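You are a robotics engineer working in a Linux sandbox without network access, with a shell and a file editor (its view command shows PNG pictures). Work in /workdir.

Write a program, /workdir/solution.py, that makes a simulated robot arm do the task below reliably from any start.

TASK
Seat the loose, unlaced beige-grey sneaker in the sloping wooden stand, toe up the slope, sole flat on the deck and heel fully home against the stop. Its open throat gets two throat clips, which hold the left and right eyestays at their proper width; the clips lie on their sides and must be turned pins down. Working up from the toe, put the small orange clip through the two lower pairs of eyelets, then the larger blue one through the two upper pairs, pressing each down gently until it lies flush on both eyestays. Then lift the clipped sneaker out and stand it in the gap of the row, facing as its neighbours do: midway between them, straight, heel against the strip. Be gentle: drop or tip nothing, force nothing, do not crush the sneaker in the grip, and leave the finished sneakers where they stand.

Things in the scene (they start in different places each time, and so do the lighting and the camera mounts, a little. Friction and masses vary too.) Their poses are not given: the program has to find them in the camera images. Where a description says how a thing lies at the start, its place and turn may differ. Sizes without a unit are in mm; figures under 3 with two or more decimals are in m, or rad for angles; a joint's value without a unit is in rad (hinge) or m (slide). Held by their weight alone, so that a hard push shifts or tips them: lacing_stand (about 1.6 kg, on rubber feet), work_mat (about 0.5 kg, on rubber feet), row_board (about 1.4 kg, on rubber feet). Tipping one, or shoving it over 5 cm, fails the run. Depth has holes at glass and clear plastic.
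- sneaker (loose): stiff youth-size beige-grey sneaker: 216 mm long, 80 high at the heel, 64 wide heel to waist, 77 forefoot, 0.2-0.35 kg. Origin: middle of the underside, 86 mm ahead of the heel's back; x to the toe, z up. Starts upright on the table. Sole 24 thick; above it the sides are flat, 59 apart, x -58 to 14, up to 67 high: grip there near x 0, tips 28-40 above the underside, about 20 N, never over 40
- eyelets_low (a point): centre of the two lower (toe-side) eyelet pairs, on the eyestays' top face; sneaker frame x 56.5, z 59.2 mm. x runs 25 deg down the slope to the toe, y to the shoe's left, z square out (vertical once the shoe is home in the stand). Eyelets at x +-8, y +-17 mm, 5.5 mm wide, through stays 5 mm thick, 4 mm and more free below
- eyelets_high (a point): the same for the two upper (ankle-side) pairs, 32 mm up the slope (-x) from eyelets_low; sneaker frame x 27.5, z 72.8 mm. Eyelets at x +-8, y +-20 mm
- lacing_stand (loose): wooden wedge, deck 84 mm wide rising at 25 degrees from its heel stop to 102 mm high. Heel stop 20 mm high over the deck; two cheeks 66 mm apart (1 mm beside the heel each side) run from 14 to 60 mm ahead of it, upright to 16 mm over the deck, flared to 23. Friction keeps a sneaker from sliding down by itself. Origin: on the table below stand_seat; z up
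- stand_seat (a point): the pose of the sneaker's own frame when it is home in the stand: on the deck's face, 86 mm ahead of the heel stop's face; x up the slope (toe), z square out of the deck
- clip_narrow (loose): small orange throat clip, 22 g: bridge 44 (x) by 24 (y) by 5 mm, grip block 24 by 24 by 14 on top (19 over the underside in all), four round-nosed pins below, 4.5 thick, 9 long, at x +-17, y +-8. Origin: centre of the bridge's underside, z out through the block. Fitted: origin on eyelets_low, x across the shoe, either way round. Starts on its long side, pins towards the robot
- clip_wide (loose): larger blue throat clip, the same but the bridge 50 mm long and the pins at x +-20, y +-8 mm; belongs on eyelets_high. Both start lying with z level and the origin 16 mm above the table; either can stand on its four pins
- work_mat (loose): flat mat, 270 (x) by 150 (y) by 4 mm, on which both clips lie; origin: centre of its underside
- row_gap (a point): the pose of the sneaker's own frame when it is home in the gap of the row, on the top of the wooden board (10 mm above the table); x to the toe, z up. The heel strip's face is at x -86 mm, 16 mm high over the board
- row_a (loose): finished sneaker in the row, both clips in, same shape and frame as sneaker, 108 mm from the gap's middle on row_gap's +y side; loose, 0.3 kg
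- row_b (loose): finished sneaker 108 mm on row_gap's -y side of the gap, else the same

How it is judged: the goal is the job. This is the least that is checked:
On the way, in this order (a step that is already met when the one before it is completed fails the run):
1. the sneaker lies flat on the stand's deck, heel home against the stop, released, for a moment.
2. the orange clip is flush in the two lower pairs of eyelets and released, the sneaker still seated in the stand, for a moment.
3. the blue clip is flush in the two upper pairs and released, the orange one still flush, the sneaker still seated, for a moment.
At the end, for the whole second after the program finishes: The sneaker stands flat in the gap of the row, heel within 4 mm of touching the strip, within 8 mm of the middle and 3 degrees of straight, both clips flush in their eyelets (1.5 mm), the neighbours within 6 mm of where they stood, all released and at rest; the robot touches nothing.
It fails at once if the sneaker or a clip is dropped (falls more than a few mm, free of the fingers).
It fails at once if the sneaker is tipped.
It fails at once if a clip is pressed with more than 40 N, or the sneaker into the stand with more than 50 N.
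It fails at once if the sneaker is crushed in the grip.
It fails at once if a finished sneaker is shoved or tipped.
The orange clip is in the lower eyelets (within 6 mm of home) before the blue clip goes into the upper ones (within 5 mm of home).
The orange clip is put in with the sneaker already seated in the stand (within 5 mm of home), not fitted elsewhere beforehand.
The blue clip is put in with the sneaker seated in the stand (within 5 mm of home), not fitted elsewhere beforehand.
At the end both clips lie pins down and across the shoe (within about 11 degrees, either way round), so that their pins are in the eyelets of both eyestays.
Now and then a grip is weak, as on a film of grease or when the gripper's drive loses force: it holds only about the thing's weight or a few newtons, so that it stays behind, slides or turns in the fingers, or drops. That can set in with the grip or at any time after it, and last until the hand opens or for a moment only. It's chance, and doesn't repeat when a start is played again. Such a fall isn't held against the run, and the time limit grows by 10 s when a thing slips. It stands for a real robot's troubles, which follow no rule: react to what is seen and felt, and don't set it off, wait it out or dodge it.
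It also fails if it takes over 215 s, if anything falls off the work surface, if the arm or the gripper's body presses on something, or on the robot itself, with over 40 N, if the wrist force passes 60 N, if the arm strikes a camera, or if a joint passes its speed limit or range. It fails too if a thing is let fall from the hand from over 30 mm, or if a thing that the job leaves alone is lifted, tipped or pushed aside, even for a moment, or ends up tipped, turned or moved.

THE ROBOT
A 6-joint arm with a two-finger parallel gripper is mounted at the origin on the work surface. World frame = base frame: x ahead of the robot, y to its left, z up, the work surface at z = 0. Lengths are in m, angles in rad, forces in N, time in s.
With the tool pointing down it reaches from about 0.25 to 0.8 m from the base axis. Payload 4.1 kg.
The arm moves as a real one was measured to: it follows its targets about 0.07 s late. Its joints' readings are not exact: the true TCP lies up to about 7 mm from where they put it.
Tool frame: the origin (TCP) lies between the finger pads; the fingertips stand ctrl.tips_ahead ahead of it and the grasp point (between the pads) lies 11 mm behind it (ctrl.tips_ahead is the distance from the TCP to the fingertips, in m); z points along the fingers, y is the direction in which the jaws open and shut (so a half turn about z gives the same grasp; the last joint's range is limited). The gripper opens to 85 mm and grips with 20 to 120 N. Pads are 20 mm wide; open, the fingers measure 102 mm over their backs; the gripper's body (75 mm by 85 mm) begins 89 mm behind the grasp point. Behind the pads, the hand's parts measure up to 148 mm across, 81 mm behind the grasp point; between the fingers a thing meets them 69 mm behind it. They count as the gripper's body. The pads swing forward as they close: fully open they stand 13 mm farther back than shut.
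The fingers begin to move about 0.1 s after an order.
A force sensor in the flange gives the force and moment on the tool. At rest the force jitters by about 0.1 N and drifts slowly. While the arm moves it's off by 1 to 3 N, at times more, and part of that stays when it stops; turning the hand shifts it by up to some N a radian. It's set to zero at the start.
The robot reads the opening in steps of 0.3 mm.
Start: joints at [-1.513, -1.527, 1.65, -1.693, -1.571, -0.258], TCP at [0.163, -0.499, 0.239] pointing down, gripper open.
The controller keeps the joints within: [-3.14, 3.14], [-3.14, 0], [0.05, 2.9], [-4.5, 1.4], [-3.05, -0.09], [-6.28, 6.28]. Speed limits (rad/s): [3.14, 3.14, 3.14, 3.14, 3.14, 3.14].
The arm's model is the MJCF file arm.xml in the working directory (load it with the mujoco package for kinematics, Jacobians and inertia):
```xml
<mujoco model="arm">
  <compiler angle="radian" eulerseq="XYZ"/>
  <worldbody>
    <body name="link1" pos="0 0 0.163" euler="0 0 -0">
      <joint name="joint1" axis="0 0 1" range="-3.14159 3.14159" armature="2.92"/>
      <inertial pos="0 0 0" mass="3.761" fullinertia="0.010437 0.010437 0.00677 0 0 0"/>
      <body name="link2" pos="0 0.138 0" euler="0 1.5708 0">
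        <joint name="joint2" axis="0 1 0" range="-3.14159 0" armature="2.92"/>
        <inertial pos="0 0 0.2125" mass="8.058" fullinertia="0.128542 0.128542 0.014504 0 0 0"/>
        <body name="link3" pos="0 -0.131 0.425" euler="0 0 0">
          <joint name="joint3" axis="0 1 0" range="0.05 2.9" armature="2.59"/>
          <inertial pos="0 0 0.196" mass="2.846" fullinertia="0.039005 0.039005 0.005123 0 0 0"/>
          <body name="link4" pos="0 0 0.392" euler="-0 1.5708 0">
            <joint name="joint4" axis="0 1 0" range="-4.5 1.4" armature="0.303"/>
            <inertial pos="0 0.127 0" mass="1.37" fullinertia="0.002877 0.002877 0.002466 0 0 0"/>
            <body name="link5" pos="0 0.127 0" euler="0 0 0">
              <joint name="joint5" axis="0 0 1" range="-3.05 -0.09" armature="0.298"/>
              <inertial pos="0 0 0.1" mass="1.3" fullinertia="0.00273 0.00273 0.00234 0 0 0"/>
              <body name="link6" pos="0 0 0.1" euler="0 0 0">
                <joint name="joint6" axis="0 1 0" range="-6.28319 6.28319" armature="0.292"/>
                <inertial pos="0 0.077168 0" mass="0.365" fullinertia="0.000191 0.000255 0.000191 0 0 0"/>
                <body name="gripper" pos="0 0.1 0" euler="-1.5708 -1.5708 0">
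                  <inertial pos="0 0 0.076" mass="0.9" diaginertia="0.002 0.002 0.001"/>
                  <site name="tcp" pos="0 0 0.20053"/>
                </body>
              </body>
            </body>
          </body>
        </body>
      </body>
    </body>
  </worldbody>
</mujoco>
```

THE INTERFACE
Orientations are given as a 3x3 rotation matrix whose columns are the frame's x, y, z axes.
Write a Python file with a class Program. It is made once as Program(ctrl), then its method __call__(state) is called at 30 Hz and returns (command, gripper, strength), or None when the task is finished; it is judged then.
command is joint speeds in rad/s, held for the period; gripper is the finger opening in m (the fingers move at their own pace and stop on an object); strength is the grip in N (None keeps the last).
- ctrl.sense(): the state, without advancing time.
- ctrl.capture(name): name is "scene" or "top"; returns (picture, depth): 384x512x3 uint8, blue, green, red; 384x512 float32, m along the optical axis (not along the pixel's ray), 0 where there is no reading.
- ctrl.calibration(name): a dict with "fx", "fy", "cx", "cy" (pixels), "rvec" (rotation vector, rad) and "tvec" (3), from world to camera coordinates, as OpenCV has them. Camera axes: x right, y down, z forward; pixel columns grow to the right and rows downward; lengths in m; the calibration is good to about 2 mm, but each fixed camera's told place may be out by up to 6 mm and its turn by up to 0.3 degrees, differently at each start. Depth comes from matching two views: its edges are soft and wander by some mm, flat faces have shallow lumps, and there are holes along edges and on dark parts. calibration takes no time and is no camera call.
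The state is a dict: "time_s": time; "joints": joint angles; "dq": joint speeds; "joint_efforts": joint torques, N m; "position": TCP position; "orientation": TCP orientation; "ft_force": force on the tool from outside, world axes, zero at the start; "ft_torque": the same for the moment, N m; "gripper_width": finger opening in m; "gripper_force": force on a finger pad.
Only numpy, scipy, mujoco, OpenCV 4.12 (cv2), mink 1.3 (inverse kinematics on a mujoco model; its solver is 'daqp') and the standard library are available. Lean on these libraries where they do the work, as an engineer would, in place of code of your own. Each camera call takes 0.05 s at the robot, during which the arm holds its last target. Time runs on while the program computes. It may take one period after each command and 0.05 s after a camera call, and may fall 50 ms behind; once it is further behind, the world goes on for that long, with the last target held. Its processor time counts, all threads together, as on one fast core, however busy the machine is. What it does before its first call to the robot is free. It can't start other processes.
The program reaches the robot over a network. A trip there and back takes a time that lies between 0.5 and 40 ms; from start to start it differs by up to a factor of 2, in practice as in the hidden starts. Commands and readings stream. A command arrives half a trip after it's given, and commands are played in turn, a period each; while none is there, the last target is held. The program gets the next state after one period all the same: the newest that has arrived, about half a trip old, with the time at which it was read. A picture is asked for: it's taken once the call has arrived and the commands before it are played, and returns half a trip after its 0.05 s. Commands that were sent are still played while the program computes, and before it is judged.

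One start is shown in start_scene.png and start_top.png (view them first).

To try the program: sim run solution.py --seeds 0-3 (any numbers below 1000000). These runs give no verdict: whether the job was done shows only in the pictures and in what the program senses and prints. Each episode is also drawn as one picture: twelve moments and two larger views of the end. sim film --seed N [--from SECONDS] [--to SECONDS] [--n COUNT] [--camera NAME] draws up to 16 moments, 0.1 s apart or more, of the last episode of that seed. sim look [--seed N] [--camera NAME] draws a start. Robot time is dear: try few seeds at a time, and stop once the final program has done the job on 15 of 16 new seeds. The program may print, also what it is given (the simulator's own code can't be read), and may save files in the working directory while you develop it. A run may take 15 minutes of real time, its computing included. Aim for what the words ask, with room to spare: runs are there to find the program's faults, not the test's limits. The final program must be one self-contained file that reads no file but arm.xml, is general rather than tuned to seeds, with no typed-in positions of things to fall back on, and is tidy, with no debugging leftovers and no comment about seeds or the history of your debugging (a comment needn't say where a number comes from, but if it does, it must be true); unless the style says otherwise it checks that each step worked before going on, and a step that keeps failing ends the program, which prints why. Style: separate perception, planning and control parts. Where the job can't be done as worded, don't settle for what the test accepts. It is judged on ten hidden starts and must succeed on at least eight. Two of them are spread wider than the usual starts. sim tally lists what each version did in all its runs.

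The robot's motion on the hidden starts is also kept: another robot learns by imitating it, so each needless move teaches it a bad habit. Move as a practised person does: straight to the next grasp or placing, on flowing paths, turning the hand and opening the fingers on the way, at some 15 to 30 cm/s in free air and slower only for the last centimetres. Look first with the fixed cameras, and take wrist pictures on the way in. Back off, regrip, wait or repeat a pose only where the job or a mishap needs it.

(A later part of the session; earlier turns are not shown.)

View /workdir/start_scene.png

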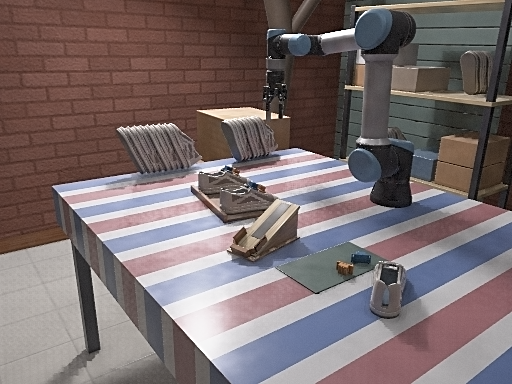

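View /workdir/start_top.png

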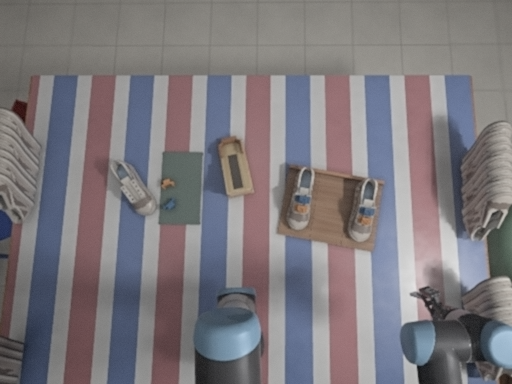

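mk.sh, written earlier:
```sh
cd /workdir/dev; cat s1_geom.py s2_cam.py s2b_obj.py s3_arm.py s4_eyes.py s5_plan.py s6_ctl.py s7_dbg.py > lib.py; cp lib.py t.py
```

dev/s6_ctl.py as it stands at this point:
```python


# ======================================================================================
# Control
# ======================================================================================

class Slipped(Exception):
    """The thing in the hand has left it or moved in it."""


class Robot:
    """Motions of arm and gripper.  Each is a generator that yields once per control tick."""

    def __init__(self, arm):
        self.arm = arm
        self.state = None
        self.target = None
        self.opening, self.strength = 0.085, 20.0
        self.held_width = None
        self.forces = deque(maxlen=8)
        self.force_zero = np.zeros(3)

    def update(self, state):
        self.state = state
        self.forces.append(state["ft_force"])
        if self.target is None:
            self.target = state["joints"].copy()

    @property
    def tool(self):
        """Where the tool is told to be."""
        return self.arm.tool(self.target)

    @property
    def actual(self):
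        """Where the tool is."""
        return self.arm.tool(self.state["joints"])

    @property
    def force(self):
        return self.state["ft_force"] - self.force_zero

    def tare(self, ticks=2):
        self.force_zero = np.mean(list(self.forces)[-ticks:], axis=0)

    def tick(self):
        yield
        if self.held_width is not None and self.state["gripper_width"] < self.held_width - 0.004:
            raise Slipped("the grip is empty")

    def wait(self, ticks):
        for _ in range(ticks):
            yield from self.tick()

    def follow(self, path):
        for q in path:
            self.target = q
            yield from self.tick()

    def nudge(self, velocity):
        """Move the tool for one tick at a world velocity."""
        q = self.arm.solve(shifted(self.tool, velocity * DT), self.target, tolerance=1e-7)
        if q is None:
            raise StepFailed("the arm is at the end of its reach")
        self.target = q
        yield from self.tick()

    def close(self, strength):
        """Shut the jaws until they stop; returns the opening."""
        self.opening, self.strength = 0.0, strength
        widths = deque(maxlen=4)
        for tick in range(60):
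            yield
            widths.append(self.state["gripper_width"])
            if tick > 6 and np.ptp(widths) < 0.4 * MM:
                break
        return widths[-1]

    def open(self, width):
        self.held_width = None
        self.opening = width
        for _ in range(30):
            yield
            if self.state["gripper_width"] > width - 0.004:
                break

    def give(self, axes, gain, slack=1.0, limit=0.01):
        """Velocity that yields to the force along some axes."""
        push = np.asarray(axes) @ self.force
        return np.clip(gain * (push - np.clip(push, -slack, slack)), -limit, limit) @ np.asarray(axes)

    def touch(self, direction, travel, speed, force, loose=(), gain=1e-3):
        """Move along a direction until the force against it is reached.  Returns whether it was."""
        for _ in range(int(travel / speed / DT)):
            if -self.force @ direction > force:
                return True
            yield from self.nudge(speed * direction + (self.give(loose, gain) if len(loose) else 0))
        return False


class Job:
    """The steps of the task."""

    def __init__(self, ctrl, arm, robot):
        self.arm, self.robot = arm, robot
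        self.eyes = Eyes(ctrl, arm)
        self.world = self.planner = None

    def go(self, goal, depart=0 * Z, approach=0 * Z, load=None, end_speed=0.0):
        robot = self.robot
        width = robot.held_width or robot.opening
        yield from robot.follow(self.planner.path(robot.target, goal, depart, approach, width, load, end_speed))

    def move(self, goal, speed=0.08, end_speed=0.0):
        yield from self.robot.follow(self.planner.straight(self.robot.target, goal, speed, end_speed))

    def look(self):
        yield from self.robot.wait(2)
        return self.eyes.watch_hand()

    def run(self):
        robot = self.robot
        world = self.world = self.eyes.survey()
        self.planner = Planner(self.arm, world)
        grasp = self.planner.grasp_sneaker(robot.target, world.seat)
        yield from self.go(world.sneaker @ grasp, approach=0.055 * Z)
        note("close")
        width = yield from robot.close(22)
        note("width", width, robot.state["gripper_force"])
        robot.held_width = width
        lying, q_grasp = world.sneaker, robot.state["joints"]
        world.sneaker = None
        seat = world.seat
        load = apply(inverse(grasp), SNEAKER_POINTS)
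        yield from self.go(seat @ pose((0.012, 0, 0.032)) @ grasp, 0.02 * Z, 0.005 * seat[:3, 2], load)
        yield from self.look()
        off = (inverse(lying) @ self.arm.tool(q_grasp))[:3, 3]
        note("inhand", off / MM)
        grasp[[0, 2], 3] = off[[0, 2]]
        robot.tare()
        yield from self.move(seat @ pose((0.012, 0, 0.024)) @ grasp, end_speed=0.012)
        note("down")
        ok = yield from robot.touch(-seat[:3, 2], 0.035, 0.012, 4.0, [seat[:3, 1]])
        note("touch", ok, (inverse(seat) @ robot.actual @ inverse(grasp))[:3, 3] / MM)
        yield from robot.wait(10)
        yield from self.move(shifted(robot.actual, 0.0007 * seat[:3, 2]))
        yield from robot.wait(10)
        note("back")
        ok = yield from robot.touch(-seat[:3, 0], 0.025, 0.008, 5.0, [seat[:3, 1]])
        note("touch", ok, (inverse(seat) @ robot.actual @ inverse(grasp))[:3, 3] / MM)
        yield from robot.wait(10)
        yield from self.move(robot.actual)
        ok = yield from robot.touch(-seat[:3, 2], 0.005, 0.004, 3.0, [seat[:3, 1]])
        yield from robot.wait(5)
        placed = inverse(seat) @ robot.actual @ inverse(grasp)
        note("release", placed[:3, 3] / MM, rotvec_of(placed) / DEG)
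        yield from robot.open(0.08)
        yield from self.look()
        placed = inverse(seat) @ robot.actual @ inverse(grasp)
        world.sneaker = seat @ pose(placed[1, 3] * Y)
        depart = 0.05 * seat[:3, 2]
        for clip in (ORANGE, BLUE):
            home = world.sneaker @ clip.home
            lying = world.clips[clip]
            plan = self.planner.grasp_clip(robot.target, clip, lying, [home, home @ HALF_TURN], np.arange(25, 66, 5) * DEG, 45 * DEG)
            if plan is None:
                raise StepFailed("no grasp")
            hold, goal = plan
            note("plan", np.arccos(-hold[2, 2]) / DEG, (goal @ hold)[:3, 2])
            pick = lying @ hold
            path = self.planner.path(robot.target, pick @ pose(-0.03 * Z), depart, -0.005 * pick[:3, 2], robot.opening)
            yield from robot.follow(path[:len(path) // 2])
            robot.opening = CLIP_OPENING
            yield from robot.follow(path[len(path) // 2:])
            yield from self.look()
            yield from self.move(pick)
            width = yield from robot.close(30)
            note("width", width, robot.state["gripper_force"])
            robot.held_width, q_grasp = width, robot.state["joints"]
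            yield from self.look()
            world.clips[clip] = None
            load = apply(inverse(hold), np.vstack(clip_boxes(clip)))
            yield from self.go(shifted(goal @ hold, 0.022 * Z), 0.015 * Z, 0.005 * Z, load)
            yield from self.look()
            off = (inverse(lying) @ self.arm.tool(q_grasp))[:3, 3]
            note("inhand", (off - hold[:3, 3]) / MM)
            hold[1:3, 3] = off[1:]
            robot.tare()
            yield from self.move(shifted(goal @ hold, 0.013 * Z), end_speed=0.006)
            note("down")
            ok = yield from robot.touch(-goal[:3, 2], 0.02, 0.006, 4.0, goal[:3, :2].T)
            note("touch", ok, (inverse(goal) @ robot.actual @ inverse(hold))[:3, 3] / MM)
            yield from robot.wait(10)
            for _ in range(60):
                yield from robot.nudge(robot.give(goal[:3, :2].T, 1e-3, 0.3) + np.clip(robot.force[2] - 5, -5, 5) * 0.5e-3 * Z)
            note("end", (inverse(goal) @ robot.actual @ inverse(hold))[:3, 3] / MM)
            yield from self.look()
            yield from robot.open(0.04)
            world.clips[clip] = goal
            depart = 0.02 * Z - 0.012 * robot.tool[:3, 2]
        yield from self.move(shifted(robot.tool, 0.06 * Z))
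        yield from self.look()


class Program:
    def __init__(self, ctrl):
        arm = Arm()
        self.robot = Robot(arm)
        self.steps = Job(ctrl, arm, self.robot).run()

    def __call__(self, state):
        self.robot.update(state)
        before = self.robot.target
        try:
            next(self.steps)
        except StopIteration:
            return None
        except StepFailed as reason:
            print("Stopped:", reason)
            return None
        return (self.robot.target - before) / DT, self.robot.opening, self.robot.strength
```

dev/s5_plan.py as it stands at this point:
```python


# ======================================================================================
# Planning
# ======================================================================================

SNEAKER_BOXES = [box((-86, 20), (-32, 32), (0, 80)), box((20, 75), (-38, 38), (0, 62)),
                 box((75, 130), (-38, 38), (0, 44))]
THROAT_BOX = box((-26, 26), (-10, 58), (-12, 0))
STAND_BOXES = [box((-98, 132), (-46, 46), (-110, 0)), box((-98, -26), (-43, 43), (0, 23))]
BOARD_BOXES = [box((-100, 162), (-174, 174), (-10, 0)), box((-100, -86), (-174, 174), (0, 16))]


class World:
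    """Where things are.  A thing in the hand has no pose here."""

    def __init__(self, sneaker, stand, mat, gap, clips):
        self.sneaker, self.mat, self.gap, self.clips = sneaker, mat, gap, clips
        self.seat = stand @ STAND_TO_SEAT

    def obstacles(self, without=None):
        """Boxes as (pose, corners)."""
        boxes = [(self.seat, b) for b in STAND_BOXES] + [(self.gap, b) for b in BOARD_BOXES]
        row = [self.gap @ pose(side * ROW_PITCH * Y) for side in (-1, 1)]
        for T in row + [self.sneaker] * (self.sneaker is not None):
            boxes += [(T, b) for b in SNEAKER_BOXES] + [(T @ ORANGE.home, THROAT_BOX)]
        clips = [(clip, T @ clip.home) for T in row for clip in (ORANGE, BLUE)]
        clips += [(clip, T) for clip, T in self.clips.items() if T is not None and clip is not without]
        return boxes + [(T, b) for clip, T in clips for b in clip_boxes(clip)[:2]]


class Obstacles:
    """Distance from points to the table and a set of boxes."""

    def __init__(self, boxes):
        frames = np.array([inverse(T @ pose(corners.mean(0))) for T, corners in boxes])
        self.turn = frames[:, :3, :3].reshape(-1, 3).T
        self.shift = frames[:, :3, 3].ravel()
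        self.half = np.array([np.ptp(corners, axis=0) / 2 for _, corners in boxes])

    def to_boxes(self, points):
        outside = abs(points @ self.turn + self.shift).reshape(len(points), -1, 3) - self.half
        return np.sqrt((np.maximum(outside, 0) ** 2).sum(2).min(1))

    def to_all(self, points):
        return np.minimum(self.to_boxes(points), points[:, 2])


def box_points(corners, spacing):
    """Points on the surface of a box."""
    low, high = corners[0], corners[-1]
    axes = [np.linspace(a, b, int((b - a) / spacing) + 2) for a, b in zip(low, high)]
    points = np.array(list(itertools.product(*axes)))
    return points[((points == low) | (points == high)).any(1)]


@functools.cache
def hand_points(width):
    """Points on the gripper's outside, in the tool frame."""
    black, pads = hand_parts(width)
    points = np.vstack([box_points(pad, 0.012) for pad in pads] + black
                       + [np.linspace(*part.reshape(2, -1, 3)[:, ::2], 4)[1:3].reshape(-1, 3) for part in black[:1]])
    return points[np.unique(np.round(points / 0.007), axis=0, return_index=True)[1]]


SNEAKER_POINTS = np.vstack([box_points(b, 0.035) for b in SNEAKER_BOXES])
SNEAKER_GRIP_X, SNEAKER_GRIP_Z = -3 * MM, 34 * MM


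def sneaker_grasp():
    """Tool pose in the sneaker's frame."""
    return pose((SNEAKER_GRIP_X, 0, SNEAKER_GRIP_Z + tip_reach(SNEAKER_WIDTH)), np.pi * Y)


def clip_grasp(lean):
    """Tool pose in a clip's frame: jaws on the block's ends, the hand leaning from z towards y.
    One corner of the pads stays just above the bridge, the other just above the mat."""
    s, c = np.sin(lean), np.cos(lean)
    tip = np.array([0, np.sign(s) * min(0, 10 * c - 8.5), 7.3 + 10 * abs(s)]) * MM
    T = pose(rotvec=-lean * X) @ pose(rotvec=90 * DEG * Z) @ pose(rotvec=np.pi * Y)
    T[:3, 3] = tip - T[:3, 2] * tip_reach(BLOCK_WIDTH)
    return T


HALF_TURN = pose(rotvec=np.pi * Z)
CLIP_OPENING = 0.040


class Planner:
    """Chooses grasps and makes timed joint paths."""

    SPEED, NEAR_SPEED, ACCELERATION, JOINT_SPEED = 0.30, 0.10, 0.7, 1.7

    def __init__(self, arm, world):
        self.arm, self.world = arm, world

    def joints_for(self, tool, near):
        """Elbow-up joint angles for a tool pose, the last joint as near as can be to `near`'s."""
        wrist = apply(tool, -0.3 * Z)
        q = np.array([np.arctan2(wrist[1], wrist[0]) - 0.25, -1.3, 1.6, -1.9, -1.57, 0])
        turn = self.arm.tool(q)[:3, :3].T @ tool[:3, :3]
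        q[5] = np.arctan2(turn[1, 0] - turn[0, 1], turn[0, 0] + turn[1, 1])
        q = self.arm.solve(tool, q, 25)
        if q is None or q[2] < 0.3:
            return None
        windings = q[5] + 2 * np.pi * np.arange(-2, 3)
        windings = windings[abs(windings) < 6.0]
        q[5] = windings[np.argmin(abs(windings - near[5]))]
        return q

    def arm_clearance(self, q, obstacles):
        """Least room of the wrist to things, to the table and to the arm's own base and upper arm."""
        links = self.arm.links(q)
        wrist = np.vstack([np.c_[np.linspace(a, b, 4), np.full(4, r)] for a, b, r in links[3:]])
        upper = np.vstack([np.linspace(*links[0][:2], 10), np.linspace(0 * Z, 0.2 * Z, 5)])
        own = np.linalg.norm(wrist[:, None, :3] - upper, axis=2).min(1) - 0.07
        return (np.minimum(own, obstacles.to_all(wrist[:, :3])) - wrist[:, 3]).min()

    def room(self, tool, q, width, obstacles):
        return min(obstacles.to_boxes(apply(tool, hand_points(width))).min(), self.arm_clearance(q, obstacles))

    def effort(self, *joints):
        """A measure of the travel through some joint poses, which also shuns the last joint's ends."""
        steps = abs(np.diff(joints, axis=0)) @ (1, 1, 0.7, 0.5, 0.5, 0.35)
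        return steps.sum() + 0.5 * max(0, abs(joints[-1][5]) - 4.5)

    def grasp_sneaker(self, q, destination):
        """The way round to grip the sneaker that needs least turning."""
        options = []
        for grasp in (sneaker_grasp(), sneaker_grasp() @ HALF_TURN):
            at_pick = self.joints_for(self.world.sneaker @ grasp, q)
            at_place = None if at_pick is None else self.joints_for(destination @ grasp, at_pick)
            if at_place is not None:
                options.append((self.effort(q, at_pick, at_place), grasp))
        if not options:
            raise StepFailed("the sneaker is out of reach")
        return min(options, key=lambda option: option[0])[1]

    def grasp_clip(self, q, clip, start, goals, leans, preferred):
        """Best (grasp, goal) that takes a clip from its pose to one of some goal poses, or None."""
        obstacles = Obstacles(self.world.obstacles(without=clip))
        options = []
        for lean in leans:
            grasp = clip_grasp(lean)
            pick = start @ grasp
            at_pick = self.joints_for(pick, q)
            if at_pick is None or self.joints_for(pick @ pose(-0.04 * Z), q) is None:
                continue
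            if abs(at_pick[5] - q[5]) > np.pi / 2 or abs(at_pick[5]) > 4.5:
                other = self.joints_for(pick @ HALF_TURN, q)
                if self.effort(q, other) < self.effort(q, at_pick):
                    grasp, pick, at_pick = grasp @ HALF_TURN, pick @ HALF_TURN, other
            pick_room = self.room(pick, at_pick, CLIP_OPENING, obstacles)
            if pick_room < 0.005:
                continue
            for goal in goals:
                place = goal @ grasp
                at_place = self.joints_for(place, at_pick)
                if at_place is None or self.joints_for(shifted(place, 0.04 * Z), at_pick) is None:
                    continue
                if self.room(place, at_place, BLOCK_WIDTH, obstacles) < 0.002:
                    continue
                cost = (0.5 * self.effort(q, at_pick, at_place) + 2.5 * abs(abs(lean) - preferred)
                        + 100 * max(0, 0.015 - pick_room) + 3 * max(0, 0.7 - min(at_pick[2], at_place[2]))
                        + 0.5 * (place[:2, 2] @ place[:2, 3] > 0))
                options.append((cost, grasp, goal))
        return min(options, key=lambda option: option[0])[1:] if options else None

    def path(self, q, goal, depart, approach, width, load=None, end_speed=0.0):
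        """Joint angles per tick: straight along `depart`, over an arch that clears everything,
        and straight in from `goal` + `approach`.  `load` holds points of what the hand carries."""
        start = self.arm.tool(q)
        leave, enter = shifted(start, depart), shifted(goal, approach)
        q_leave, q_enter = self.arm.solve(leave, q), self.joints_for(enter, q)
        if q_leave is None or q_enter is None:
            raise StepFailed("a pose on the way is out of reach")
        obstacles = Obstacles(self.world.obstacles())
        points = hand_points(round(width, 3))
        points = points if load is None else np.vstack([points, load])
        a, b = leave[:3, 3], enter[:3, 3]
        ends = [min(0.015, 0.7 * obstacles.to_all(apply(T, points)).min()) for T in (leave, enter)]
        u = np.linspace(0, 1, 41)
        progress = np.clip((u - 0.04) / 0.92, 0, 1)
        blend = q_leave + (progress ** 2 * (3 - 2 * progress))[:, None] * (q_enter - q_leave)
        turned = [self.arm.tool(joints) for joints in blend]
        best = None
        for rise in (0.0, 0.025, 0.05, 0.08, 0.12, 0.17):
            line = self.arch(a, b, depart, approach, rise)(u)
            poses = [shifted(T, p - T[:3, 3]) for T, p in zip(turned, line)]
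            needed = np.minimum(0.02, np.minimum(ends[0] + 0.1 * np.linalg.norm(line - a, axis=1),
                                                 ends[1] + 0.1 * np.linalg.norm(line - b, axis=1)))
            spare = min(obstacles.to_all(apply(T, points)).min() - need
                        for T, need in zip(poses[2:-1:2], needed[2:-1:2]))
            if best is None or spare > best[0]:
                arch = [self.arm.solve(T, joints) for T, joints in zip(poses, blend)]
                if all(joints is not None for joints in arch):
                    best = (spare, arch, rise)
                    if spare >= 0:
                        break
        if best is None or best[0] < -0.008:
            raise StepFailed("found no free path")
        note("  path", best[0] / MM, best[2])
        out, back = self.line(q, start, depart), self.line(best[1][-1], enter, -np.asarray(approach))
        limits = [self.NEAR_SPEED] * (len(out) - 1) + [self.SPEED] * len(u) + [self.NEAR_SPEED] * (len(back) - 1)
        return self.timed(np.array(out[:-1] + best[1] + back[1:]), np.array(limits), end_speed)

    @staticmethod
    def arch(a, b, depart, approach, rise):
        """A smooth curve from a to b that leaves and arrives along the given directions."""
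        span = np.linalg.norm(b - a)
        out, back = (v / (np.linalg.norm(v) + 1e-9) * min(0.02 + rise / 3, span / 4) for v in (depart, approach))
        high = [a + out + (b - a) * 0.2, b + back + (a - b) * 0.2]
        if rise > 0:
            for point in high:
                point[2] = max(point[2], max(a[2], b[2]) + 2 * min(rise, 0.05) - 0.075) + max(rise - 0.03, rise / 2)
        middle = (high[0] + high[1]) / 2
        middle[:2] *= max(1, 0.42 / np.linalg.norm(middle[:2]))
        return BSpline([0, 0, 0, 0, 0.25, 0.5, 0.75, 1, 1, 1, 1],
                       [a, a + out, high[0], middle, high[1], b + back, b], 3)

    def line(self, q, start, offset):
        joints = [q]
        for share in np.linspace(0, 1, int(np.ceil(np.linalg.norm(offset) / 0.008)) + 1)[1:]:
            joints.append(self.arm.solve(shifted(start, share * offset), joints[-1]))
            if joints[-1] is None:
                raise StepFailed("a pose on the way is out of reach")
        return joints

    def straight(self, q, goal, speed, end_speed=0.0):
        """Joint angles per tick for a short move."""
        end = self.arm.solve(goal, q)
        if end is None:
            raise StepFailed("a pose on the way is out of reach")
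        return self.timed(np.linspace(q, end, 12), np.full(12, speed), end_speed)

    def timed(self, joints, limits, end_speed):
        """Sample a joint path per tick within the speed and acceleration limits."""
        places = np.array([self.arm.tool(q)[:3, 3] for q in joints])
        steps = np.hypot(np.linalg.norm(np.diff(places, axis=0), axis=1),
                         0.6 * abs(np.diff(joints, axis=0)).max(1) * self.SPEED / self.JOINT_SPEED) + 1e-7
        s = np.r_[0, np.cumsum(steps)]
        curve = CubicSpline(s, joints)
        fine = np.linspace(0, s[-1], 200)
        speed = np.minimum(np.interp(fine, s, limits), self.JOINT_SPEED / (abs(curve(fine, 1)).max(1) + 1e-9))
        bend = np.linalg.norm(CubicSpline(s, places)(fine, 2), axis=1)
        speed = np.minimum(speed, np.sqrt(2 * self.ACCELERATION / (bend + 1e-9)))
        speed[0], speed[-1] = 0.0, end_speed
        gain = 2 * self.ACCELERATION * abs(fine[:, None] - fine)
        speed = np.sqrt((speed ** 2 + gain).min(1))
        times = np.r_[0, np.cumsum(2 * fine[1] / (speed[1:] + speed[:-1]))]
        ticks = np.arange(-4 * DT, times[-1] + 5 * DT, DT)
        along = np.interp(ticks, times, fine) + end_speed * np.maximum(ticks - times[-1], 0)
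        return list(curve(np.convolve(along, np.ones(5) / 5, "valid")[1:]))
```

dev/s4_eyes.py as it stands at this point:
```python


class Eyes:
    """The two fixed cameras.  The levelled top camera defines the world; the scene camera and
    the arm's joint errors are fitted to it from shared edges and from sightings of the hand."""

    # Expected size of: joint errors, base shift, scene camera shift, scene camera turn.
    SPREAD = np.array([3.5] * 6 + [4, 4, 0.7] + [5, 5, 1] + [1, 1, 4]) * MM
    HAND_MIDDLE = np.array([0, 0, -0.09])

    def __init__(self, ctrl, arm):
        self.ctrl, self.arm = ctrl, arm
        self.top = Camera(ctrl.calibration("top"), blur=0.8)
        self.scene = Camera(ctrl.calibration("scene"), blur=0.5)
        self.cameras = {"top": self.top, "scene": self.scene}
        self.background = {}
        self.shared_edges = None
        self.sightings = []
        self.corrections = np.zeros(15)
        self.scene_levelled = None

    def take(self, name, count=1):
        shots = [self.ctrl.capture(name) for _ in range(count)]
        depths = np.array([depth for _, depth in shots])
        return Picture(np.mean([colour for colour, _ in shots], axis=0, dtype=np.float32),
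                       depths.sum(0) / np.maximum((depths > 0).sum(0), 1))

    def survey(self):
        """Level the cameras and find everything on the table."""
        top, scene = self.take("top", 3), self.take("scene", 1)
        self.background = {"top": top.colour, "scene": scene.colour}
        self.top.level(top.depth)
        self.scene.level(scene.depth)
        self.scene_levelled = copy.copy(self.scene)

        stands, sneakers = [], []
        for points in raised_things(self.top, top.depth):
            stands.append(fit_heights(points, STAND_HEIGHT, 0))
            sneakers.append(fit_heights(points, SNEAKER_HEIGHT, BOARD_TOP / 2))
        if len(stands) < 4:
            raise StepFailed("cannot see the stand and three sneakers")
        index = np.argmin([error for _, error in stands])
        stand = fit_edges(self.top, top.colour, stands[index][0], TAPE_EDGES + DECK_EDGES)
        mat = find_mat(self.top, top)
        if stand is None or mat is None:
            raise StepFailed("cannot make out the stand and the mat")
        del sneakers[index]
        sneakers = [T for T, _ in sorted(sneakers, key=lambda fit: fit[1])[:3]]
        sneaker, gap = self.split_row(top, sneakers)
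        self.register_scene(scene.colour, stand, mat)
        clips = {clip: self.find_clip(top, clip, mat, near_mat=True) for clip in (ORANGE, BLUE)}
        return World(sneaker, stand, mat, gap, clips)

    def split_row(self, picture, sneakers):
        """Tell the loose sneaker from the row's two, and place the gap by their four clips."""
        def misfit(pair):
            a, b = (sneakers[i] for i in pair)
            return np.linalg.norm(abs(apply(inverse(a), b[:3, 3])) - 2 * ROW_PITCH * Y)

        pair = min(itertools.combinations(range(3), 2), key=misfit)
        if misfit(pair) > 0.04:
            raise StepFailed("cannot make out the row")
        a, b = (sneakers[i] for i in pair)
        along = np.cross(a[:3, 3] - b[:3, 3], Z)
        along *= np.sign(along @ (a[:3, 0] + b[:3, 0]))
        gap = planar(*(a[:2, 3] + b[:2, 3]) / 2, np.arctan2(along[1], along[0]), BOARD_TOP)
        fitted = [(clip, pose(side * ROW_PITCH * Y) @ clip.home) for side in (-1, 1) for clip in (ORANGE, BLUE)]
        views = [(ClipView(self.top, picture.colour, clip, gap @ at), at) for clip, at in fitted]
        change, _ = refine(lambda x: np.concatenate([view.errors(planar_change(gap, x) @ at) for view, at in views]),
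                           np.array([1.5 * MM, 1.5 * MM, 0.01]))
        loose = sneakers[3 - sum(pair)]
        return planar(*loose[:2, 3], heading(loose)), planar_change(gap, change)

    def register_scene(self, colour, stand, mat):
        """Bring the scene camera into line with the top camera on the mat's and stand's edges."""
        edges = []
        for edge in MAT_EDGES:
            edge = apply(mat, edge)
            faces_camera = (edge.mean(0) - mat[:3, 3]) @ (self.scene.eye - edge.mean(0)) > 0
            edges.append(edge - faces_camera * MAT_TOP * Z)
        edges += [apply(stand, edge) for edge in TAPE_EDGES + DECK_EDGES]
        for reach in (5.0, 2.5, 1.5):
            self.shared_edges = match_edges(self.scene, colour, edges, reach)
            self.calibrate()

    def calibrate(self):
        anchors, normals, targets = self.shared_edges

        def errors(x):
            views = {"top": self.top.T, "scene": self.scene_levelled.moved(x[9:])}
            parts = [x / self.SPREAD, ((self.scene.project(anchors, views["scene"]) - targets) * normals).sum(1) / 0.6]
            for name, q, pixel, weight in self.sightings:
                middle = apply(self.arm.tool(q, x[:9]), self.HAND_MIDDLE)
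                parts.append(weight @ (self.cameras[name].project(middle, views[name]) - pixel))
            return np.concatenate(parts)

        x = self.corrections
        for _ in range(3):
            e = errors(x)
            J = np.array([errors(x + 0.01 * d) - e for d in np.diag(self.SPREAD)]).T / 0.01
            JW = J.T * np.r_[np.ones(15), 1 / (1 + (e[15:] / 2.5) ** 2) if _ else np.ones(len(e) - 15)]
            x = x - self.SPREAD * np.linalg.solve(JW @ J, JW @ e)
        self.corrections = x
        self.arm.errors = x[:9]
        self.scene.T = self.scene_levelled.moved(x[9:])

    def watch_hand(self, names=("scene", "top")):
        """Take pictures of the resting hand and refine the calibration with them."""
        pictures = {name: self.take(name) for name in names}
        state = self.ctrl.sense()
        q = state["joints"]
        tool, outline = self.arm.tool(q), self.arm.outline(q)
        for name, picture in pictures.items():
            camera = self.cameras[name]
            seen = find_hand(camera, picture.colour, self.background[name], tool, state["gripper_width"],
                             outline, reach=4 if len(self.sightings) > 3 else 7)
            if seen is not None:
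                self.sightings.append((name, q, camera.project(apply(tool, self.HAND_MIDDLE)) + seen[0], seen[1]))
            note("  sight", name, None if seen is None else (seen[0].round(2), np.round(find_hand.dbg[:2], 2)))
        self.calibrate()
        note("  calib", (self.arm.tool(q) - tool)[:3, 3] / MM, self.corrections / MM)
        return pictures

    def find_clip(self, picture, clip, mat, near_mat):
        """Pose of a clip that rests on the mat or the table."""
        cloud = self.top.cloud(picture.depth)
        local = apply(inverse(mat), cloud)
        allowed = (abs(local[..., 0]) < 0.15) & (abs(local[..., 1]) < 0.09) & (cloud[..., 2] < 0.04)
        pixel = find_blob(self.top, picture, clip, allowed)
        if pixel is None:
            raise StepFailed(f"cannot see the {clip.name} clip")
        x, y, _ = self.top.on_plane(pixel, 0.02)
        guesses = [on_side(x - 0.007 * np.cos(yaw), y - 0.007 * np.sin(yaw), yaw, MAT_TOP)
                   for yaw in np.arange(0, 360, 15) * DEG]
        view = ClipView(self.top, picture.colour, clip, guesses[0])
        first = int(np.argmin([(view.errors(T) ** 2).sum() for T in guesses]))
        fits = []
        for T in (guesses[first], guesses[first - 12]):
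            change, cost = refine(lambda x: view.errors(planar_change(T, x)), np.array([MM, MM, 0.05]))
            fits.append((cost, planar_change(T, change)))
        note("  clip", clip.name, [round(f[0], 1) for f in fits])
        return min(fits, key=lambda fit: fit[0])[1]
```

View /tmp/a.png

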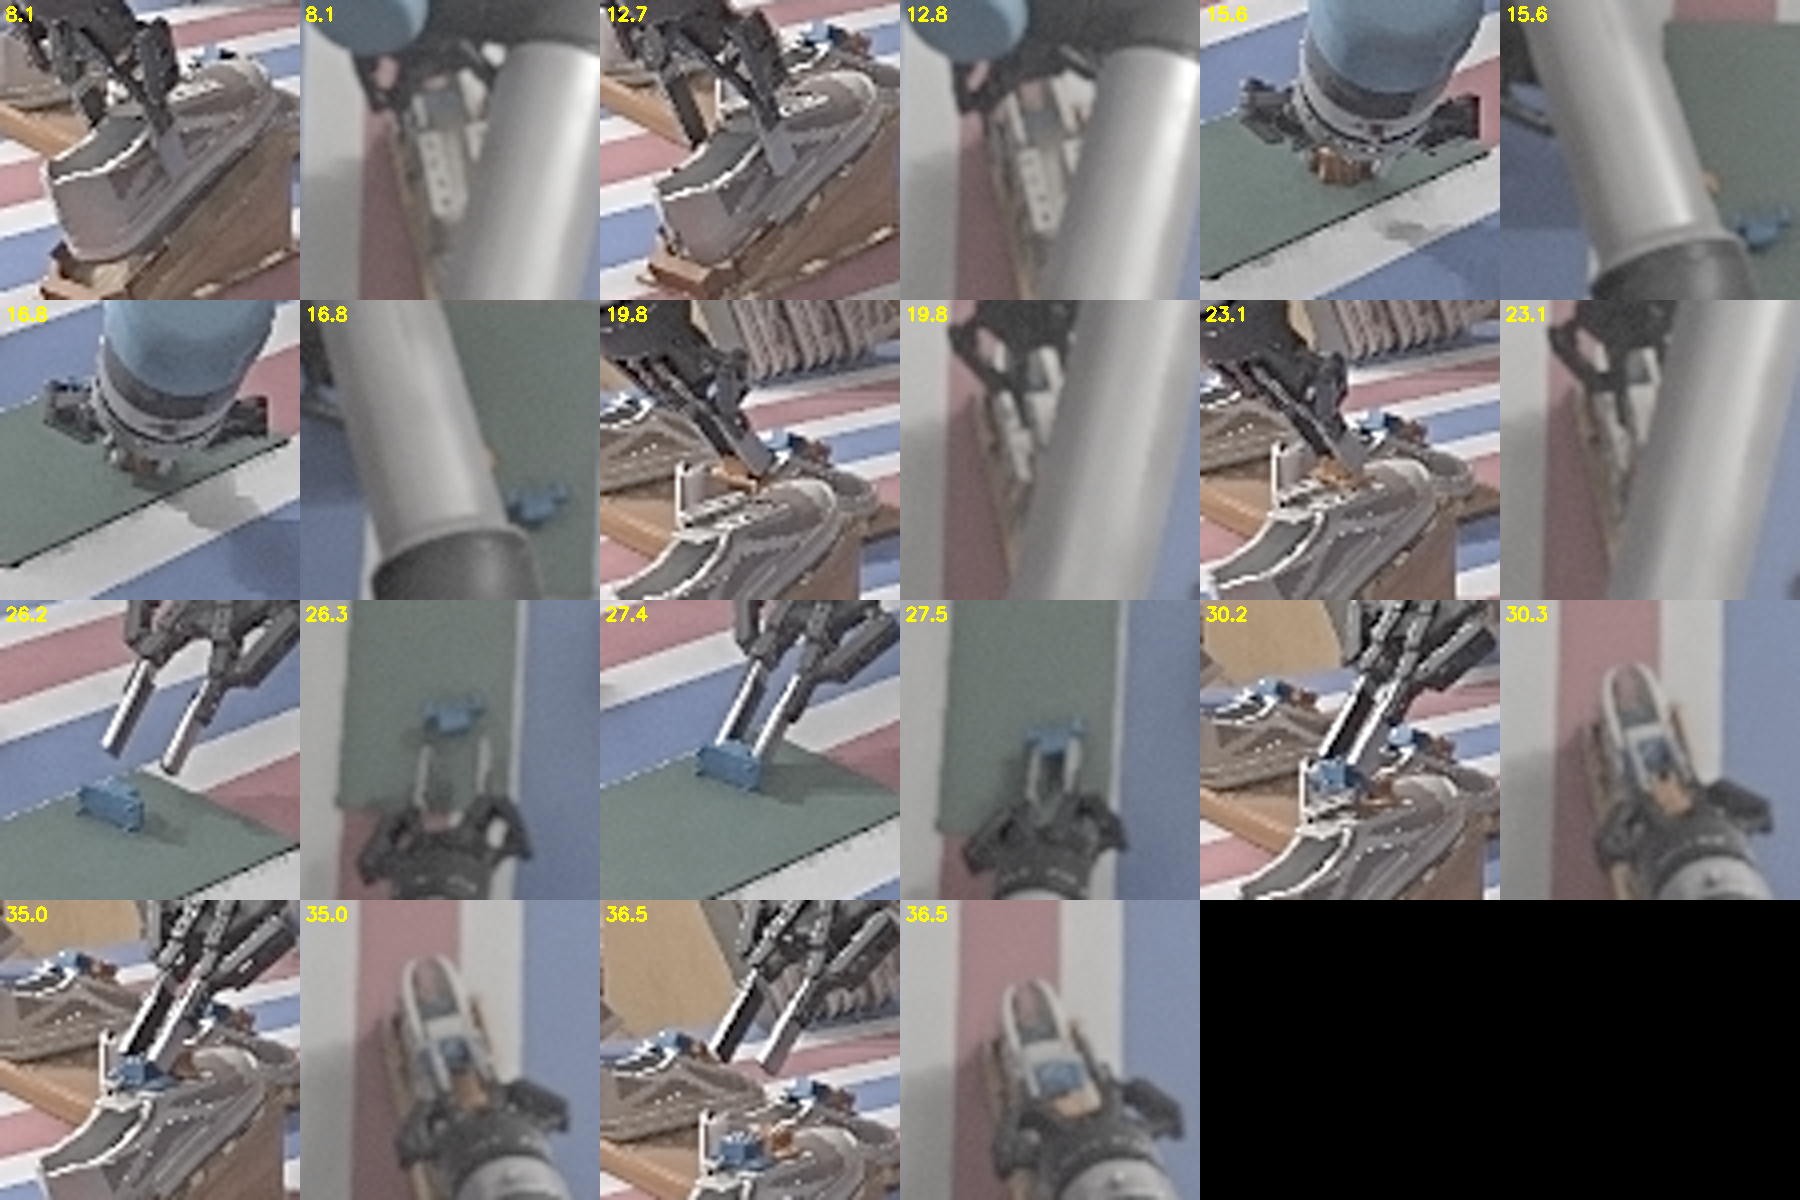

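```bash
cd /workdir/dev; python - <<'E'
s=open('s6_ctl.py').read()
a=s.index("    def give(self");b=s.index("class Program:")
s=s[:a]+'''    def give(self, axes, slack=0.8):
        """Velocity that yields to the force along some axes."""
        axes = np.reshape(axes, (-1, 3))
        push = axes @ self.force
        return np.clip(self.YIELD * (push - np.clip(push, -slack, slack)), -0.008, 0.008) @ axes

    def lean_on(self, direction, force, speed):
        """Velocity that goes along a direction at up to `speed` and then holds a force there."""
        felt = -self.force @ direction
        rate = self.YIELD * 0.7 * (force - felt) + speed * np.clip(2 - felt, 0, 1) * (force > 2.5)
        return np.clip(rate, -0.01, speed) * direction

    def press(self, direction, force, speed, travel, extra=lambda: 0, patience=8):
        """Advance until held up by about `force`; `extra` adds a velocity across the direction.
        Returns False if the travel runs out first."""
        start = self.tool[:3, 3] @ direction
        depths = deque(maxlen=patience)
        for _ in range(240):
            depth = self.tool[:3, 3] @ direction - start
            if depth > travel:
                return False
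            depths.append(depth)
            if -self.force @ direction < 0.6 * force:
                depths.clear()
            if len(depths) == patience and depths[-1] - depths[0] < 0.03 * MM * patience:
                break
            yield from self.nudge(self.lean_on(direction, force, speed) + extra())
        return True


class Job:
    """The steps of the task."""

    def __init__(self, ctrl, arm, robot):
        self.arm, self.robot = arm, robot
        self.eyes = Eyes(ctrl, arm)
        self.world = self.planner = None
        self.depart = 0 * Z
        self.grasp = None

    def go(self, goal, approach, opening=None, load=None, end_speed=0.0):
        """Travel to a tool pose, leaving the present place the way the last step asked."""
        robot = self.robot
        width = robot.held_width or opening or robot.opening
        path = self.planner.path(robot.target, goal, self.depart, approach, width, load, end_speed)
        change = 0 if opening is None or opening > robot.opening else len(path) // 2
        yield from robot.follow(path[:change])
        robot.opening = robot.opening if opening is None else opening
        yield from robot.follow(path[change:])
        self.depart = 0 * Z

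    def move(self, goal, speed=0.08, end_speed=0.0):
        yield from self.robot.follow(self.planner.straight(self.robot.target, goal, speed, end_speed))

    def look(self):
        yield from self.robot.wait(2)
        return self.eyes.watch_hand()

    def held_pose(self):
        return self.robot.actual @ inverse(self.grasp)

    def grip(self, thing, grasp, strength, width):
        """Close on a thing at a known pose, and note how it then sits in the hand."""
        robot = self.robot
        robot.opening, robot.strength = 0.0, strength
        yield from robot.wait(3)
        self.eyes.watch_hand(("scene",)) if False else None
        found = yield from robot.close(strength)
        note("width", found, robot.state["gripper_force"])
        if not width - 0.005 < found < width + 0.003:
            raise Mishap(f"the jaws stopped at {found / MM:.0f} mm")
        robot.held_width = found
        self.grasp, self.gripped = grasp.copy(), (thing, robot.state["joints"])

    def review_grasp(self):
        """Work out again, with the latest calibration, where the hand closed on the thing."""
        thing, q = self.gripped
        error = (inverse(thing) @ self.arm.tool(q))[:3, 3] - self.grasp[:3, 3]
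        jaws = self.grasp[:3, 1]
        note("inhand", error / MM)
        self.grasp[:3, 3] += error - jaws * (jaws @ error)

    def pick_sneaker(self, destination, approach):
        world = self.world
        grasp = self.planner.grasp_sneaker(self.robot.target, destination)
        yield from self.go(world.sneaker @ grasp, approach * world.sneaker[:3, 2], opening=0.085)
        yield from self.grip(world.sneaker, grasp, 20, SNEAKER_WIDTH)
        self.depart = apply(world.sneaker, (0.002, 0, 0.026)) - world.sneaker[:3, 3]
        world.sneaker = None

    def heel_home(self, home, stop_force):
        """Lower the sneaker onto its place, draw it back against the stop and let go."""
        robot = self.robot
        ahead, across, up = home[:3, :3].T

        def offset():
            return apply(inverse(home), self.held_pose()[:3, 3])

        robot.tare()
        note("down", offset() / MM)
        for _ in range(150):
            if offset()[2] < 0.005:
                break
            yield from robot.nudge(robot.lean_on(-up, 7, 0.022) + robot.give(across))
        else:
            raise Mishap("the sneaker will not go down")
        if not (yield from robot.press(-up, 4.5, 0.012, 0.014, lambda: robot.give(across), patience=2)):
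            raise Mishap("the sneaker found no support")
        note("deck", offset() / MM, robot.force)
        if not (yield from robot.press(-ahead, stop_force, 0.014, 0.022,
                                       lambda: robot.give(across) + robot.lean_on(-up, 2.0, 0.004), patience=4)):
            raise Mishap("the heel found no stop")
        note("stop", offset() / MM, robot.force)
        for _ in range(6):
            yield from robot.nudge(robot.give(across, 0.3) + robot.lean_on(-up, 4.0, 0.004) + robot.lean_on(-ahead, 2.4, 0.002))
        note("release", offset() / MM, robot.force, rotvec_of(inverse(home) @ self.held_pose()) / DEG)
        yield from robot.open(0.08)
        self.depart = 0.045 * up
        return offset()

    def seat_sneaker(self):
        world = self.world
        seat = world.seat
        yield from self.pick_sneaker(seat, 0.05)
        hover = seat @ pose((0.009, 0, 0.030))
        yield from self.go(hover @ self.grasp, 0.004 * seat[:3, 2], load=apply(inverse(self.grasp), SNEAKER_POINTS))
        yield from self.look()
        self.review_grasp()
        self.robot.tare()
        yield from self.move(hover @ pose(-0.005 * Z) @ self.grasp, end_speed=0.022)
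        offset = yield from self.heel_home(seat, 6.0)
        self.eyes.watch_hand()
        world.sneaker = seat

    def fit_clip(self, clip):
        robot, world = self.robot, self.world
        home = world.sneaker @ clip.home
        lying = world.clips[clip]
        plan = self.planner.grasp_clip(robot.target, clip, lying, [home, home @ HALF_TURN], np.arange(25, 76, 5) * DEG, 45 * DEG)
        if plan is None:
            raise StepFailed("no grasp")
        grasp, goal = plan
        note("plan", np.arccos(-grasp[2, 2]) / DEG, (lying @ grasp)[:3, 2], (goal @ grasp)[:3, 2])
        pick = lying @ grasp
        yield from self.go(pick @ pose(-0.028 * Z), -0.005 * pick[:3, 2], opening=CLIP_OPENING)
        yield from self.look()
        yield from self.move(pick)
        yield from self.grip(lying, grasp, 30, BLOCK_WIDTH)
        world.clips[clip] = None
        self.depart = 0.012 * Z
        load = apply(inverse(grasp), np.vstack(clip_boxes(clip)))
        yield from self.go(shifted(goal @ grasp, 0.018 * Z), 0.008 * Z, load=load)
        yield from self.look()
        self.review_grasp()
        yield from self.move(shifted(goal @ self.grasp, 0.013 * Z), end_speed=0.012)
        yield from self.insert(goal)
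        yield from robot.open(0.038)
        world.clips[clip] = goal
        self.depart = 0.016 * Z - 0.006 * robot.tool[:3, 2]

    def insert(self, goal):
        """Feel the pins into their eyelets and press the clip flush."""
        robot = self.robot
        sideways, up = goal[:3, :2].T, goal[:3, 2]

        def offset():
            return apply(inverse(goal), self.held_pose()[:3, 3])

        robot.tare()
        centre, angle = None, 0.0
        for _ in range(40):
            if not (yield from robot.press(-up, 5, 0.012, offset()[2] + 0.005, lambda: robot.give(sideways, 0.6))):
                raise Mishap("the clip met nothing")
            note("stall", offset() / MM, robot.force)
            if offset()[2] < 0.0045:
                break
            # The pins stand on the eyestays: slide them round a widening spiral until they sink.
            level = offset()[2]
            centre = offset()[:2] if centre is None else centre
            while offset()[2] > level - 0.7 * MM:
                radius = (0.8 + 2.0 * angle / (2 * np.pi)) * MM
                if radius > 6.5 * MM:
                    raise Mishap("the pins found no eyelets")
                way = centre + radius * np.array([0.7 * np.sin(angle), np.cos(angle)]) - offset()[:2]
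                sliding = np.clip(robot.force @ up - 1.0, 0, 1)
                if np.linalg.norm(way) < 1.2 * MM:
                    angle += sliding * 0.007 * DT / radius
                level = max(level, offset()[2])
                yield from robot.nudge(robot.lean_on(-up, 3.0, 0.004) + robot.give(sideways, 2.5)
                                       + sliding * np.clip(6 * way, -0.007, 0.007) @ sideways)
            note("sank", offset() / MM, angle)
        else:
            raise Mishap("the clip will not go down")

    def shelve_sneaker(self):
        world = self.world
        gap = world.gap
        yield from self.pick_sneaker(gap, 0.02)
        world.clips = {clip: None for clip in world.clips}
        hover = gap @ pose((0.010, 0, 0.014))
        yield from self.go(hover @ self.grasp, 0.015 * Z, load=apply(inverse(self.grasp), SNEAKER_POINTS))
        yield from self.look()
        self.review_grasp()
        yield from self.move(hover @ pose(-0.005 * Z) @ self.grasp, end_speed=0.022)
        yield from self.heel_home(gap, 5.0)
        yield from self.move(shifted(self.robot.tool, 0.08 * Z), 0.15)
        yield from self.look()

    def run(self):
        self.world = self.eyes.survey()
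        self.planner = Planner(self.arm, self.world)
        try:
            yield from self.seat_sneaker()
            yield from self.fit_clip(ORANGE)
            yield from self.fit_clip(BLUE)
            yield from self.shelve_sneaker()
        except Mishap as m:
            note("MISHAP", m)
            self.robot.held_width = None
            yield from self.robot.wait(15)
            yield from self.look()


'''+s[b:]
s=s.replace("class Slipped(Exception):\n    \"\"\"The thing in the hand has left it or moved in it.\"\"\"","class Mishap(Exception):\n    \"\"\"A step went wrong in a way that a fresh look and another try may put right.\"\"\"").replace("raise Slipped","raise Mishap")
s=s.replace('''tick."""

    def __init__(self, arm):''','''tick."""

    YIELD = 1.1e-3      # m/s of giving way per N

    def __init__(self, arm):''')
s=s.replace('''        robot.opening, robot.strength = 0.0, strength
        yield from robot.wait(3)
        self.eyes.watch_hand(("scene",)) if False else None
''','')
open('s6_ctl.py','w').write(s)
s=open('s5_plan.py').read()
s=s.replace("box_points(pad, 0.012)","box_points(pad, 0.008)").replace("BLOCK_WIDTH, obstacles) < 0.002","BLOCK_WIDTH, obstacles) < 0.003").replace("points / 0.007","points / 0.005")
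s=s.replace('''        note("  path", best[0] / MM, best[2])\n''','''        note("  path", round(best[0] / MM), best[2]) if best[0] < 0 else 0\n''')
open('s5_plan.py','w').write(s)
s=open('s4_eyes.py').read()
s=s.replace('''        note("  clip", clip.name, [round(f[0], 1) for f in fits])\n''','')
s=s.replace('''            note("  sight", name, None if seen is None else (seen[0].round(2), np.round(find_hand.dbg[:2], 2)))\n''','')
s=s.replace('''note("  calib", (self.arm.tool(q) - tool)[:3, 3] / MM, self.corrections / MM)''','''note("  calib", (self.arm.tool(q) - tool)[:3, 3] / MM, "".join(s[0][0] for s in self.sightings))''')
open('s4_eyes.py','w').write(s)
E
sh mk.sh; cd ..; sim run dev/t.py --seeds 0-3
```

```text
seed 0: ran (53.98 s, 0.43 s of it while the program computed)
  peaks (forces smoothed over 0.04 s; joint_speed as a share of its limit): {'wrist_N': 7.95, 'joint_speed': 0.54}
  printed:
    5.28 width 0.0592 22.9030270781368
    7.71   calib [ 3.49  0.92 -3.85] s
    7.71 inhand [-2.97  0.72 -3.39]
    8.14 down [ 8.95 -0.17 24.58]
    11.24 deck [ 9.21 -4.    2.73] [2.7  1.89 2.61]
    14.74 stop [-6.22 -4.3   2.76] [-4.24 -0.04  3.98]
    14.94 release [-6.16 -4.26  2.74] [-1.47 -0.17  4.07] [0.01 0.06 0.  ]
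    15.18   calib [-0.22 -0.15  0.04] ss
    15.18 plan 39.99999999999999 [-0.65  0.41 -0.64] [-0.63 -0.06 -0.77]
    17.51   calib [-1.15 -3.67 -1.67] ssst
    18.61 width 0.021120000000000003 31.245677447877824
    21.18   calib [-0.08  0.3  -0.19] ssstst
    21.18 inhand [ 0.25  0.07 -0.03]
    21.84 stall [ 0.02  0.29 12.37] [0.58 0.45 5.44]
    30.61 sank [-4.29 -1.09 11.89] 17.225320525038544
    32.21 stall [-4.24 -0.45  3.65] [ 0.61 -0.28  4.95]
    32.41 plan 34.999999999999986 [-0.63 -0.52 -0.57] [-0.56 -0.06 -0.83]
    34.44   calib [ 0.  0. -0.] ssstst
    35.58 width 0.021120000000000003 31.500403748213444
    38.44   calib [0.07 0.34 0.02] ssststst
    38.44 inhand [0.24 0.17 0.3 ]
    39.17 stall [ 0.02  0.29 11.46] [0.32 0.97 5.26]
    43.21 sank [-2.66 -1.36 10.95] 10.751141333018099
    44.24 stall [-2.64 -0.42  2.81] [ 0.23 -0.46  5.33]
    46.31 width 0.05824000000000001 23.094026148319244
    49.01   calib [-1.08  0.45 -0.21] ssstststs
    49.01 inhand [ 0.1  -0.06  0.16]
    49.41 down [10.08 -0.12  8.11]
    50.04 deck [ 9.55  0.   -1.42] [-1.69  1.53 10.25]
    51.11 stop [-0.54 -0.   -1.24] [-7.35  2.41  3.73]
    51.31 release [-0.44  0.03 -1.26] [-3.83  1.11  4.15] [-0.03 -0.03  0.04]
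    52.51   calib [-0.14 -0.06  0.06] ssstststss
    saved 3
seed 1: ran (8.07 s, 0.31 s of it while the program computed)
  peaks (forces smoothed over 0.04 s; joint_speed as a share of its limit): {'wrist_N': 5.73, 'joint_speed': 0.27}
  printed:
    5.51 width 0.05824000000000001 24.04823362827301
    6.11 MISHAP the grip is empty
    6.67   calib [ 1.33  0.83 -2.64] s
    saved 1
seed 2: ran (58.57 s, 0.42 s of it while the program computed)
  peaks (forces smoothed over 0.04 s; joint_speed as a share of its limit): {'wrist_N': 25.61, 'joint_speed': 0.54}
  printed:
    5.28 width 0.05952 22.500452415431997
    7.74   calib [ 3.39  0.85 -2.74] s
    7.74 inhand [-2.89  1.08 -2.98]
    8.18 down [ 9.08  0.05 24.51]
    11.28 deck [ 9.11 -4.82  1.56] [2.59 0.76 7.3 ]
    12.97 stop [-2.23 -4.79  1.73] [-4.04  0.02  4.35]
    13.18 release [-2.19 -4.69  1.7 ] [-1.66 -0.43  4.15] [0.01 0.03 0.  ]
    13.41   calib [ 0.24  0.68 -0.35] ss
    13.41 plan 65.0 [-0.42  0.01 -0.91] [-0.88  0.2  -0.44]
    15.90   calib [ 0.28 -1.88 -0.53] sss
    16.97 width 0.02176 30.594928365080705
    19.67   calib [-2.   -1.94 -1.1 ] sssst
    19.67 inhand [-2.05 -0.97 -1.67]
    20.37 stall [-0.15  0.15 12.16] [-0.46 -1.05  5.34]
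    26.37 sank [ 3.05  2.64 12.03] 13.860724816044863
    26.70 stall [ 3.31  2.2  11.48] [-0.29 -1.23  3.74]
    27.27 sank [ 3.65 -0.18 10.7 ] 14.346090840782285
    28.10 stall [ 4.85 -0.3   4.02] [-0.91 -0.8   5.  ]
    28.30 plan 44.999999999999986 [-0.5  -0.5  -0.71] [-0.68  0.15 -0.72]
    30.53   calib [ 0.06  0.37 -0.18] ssssts
    31.60 width 0.02144 30.692963237963795
    34.37   calib [-0.15  0.18  0.09] sssstsst
    34.37 inhand [0.07 0.29 0.25]
    35.27 stall [0.03 0.27 9.52] [-0.02 -0.16  5.45]
    44.13 sank [-4.26 -0.9   9.01] 17.250361199685187
    46.87 stall [-3.63 -0.51  1.13] [ 0.19 -0.72  4.76]
    48.87 width 0.05856000000000001 21.42282965697632
    51.13   calib [-0.01 -0.03  0.04] sssstssts
    51.13 inhand [-0.09  0.    0.35]
    51.53 down [9.27 0.2  9.51]
    56.53 MISHAP the sneaker will not go down
    57.10   calib [ 0.    0.04 -0.05] sssstsstss
    saved 4
seed 3: ran (37.95 s, 0.47 s of it while the program computed)
  peaks (forces smoothed over 0.04 s; joint_speed as a share of its limit): {'wrist_N': 9.68, 'joint_speed': 0.54}
  printed:
    5.71 width 0.05824000000000001 25.297710299491882
    8.71   calib [ 2.3   1.59 -2.72] s
    8.71 inhand [ 0.93  1.69 -3.52]
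    9.15 down [ 8.91 -0.11 25.02]
    12.02 deck [ 9.54 -0.26  4.88] [2.16 0.92 3.47]
    12.82 stop [ 1.   -0.35  4.88] [-5.86  0.09  5.46]
    13.02 release [ 1.12 -0.27  4.87] [-1.87 -0.05  4.1 ] [ 0.03  0.   -0.01]
    13.25   calib [ 0.24  0.29 -0.16] ss
    13.25 plan 44.999999999999986 [-0.64 -0.3  -0.71] [-0.69 -0.08 -0.72]
    15.86   calib [ 1.7   1.23 -0.77] sss
    16.96 width 0.02176 30.693349242210388
    19.66   calib [0.06 0.03 0.04] ssss
    19.66 inhand [-0.03  0.23  0.21]
    21.36 stall [-0.05  0.39  0.55] [-0.38  0.3   4.78]
    21.56 plan 44.999999999999986 [ 0.25  0.66 -0.71] [-0.69 -0.08 -0.72]
    23.76   calib [-3.03 -2.22 -0.5 ] ssssst
    24.86 width 0.02144 31.426239609718323
    27.09   calib [-0.02  0.01  0.08] sssssts
    27.09 inhand [ 0.11  0.18 -0.06]
    28.73 stall [ 0.15 -0.33  1.4 ] [-0.84  0.28  4.96]
    30.73 width 0.05824000000000001 22.21374213695526
    33.12   calib [0.34 0.03 0.19] ssssstss
    33.12 inhand [-0.19  0.1   0.37]
    33.53 down [10.19 -0.13  8.15]
    34.10 deck [ 9.96  0.1  -0.44] [-0.96  1.83  9.63]
    35.10 stop [-1.11 -0.04 -0.17] [-6.47  1.57  3.33]
    35.30 release [-0.96 -0.02 -0.3 ] [-4.41  0.8   4.09] [-0.   -0.06 -0.03]
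    36.50   calib [0.09 0.03 0.02] ssssstsss
    saved 2
seed 0 drawn, picture: /workdir/pics/film_50_0.png
seed 1 drawn, picture: /workdir/pics/film_50_1.png
seed 2 drawn, picture: /workdir/pics/film_50_2.png
seed 3 drawn, picture: /workdir/pics/film_50_3.png
4 run
```

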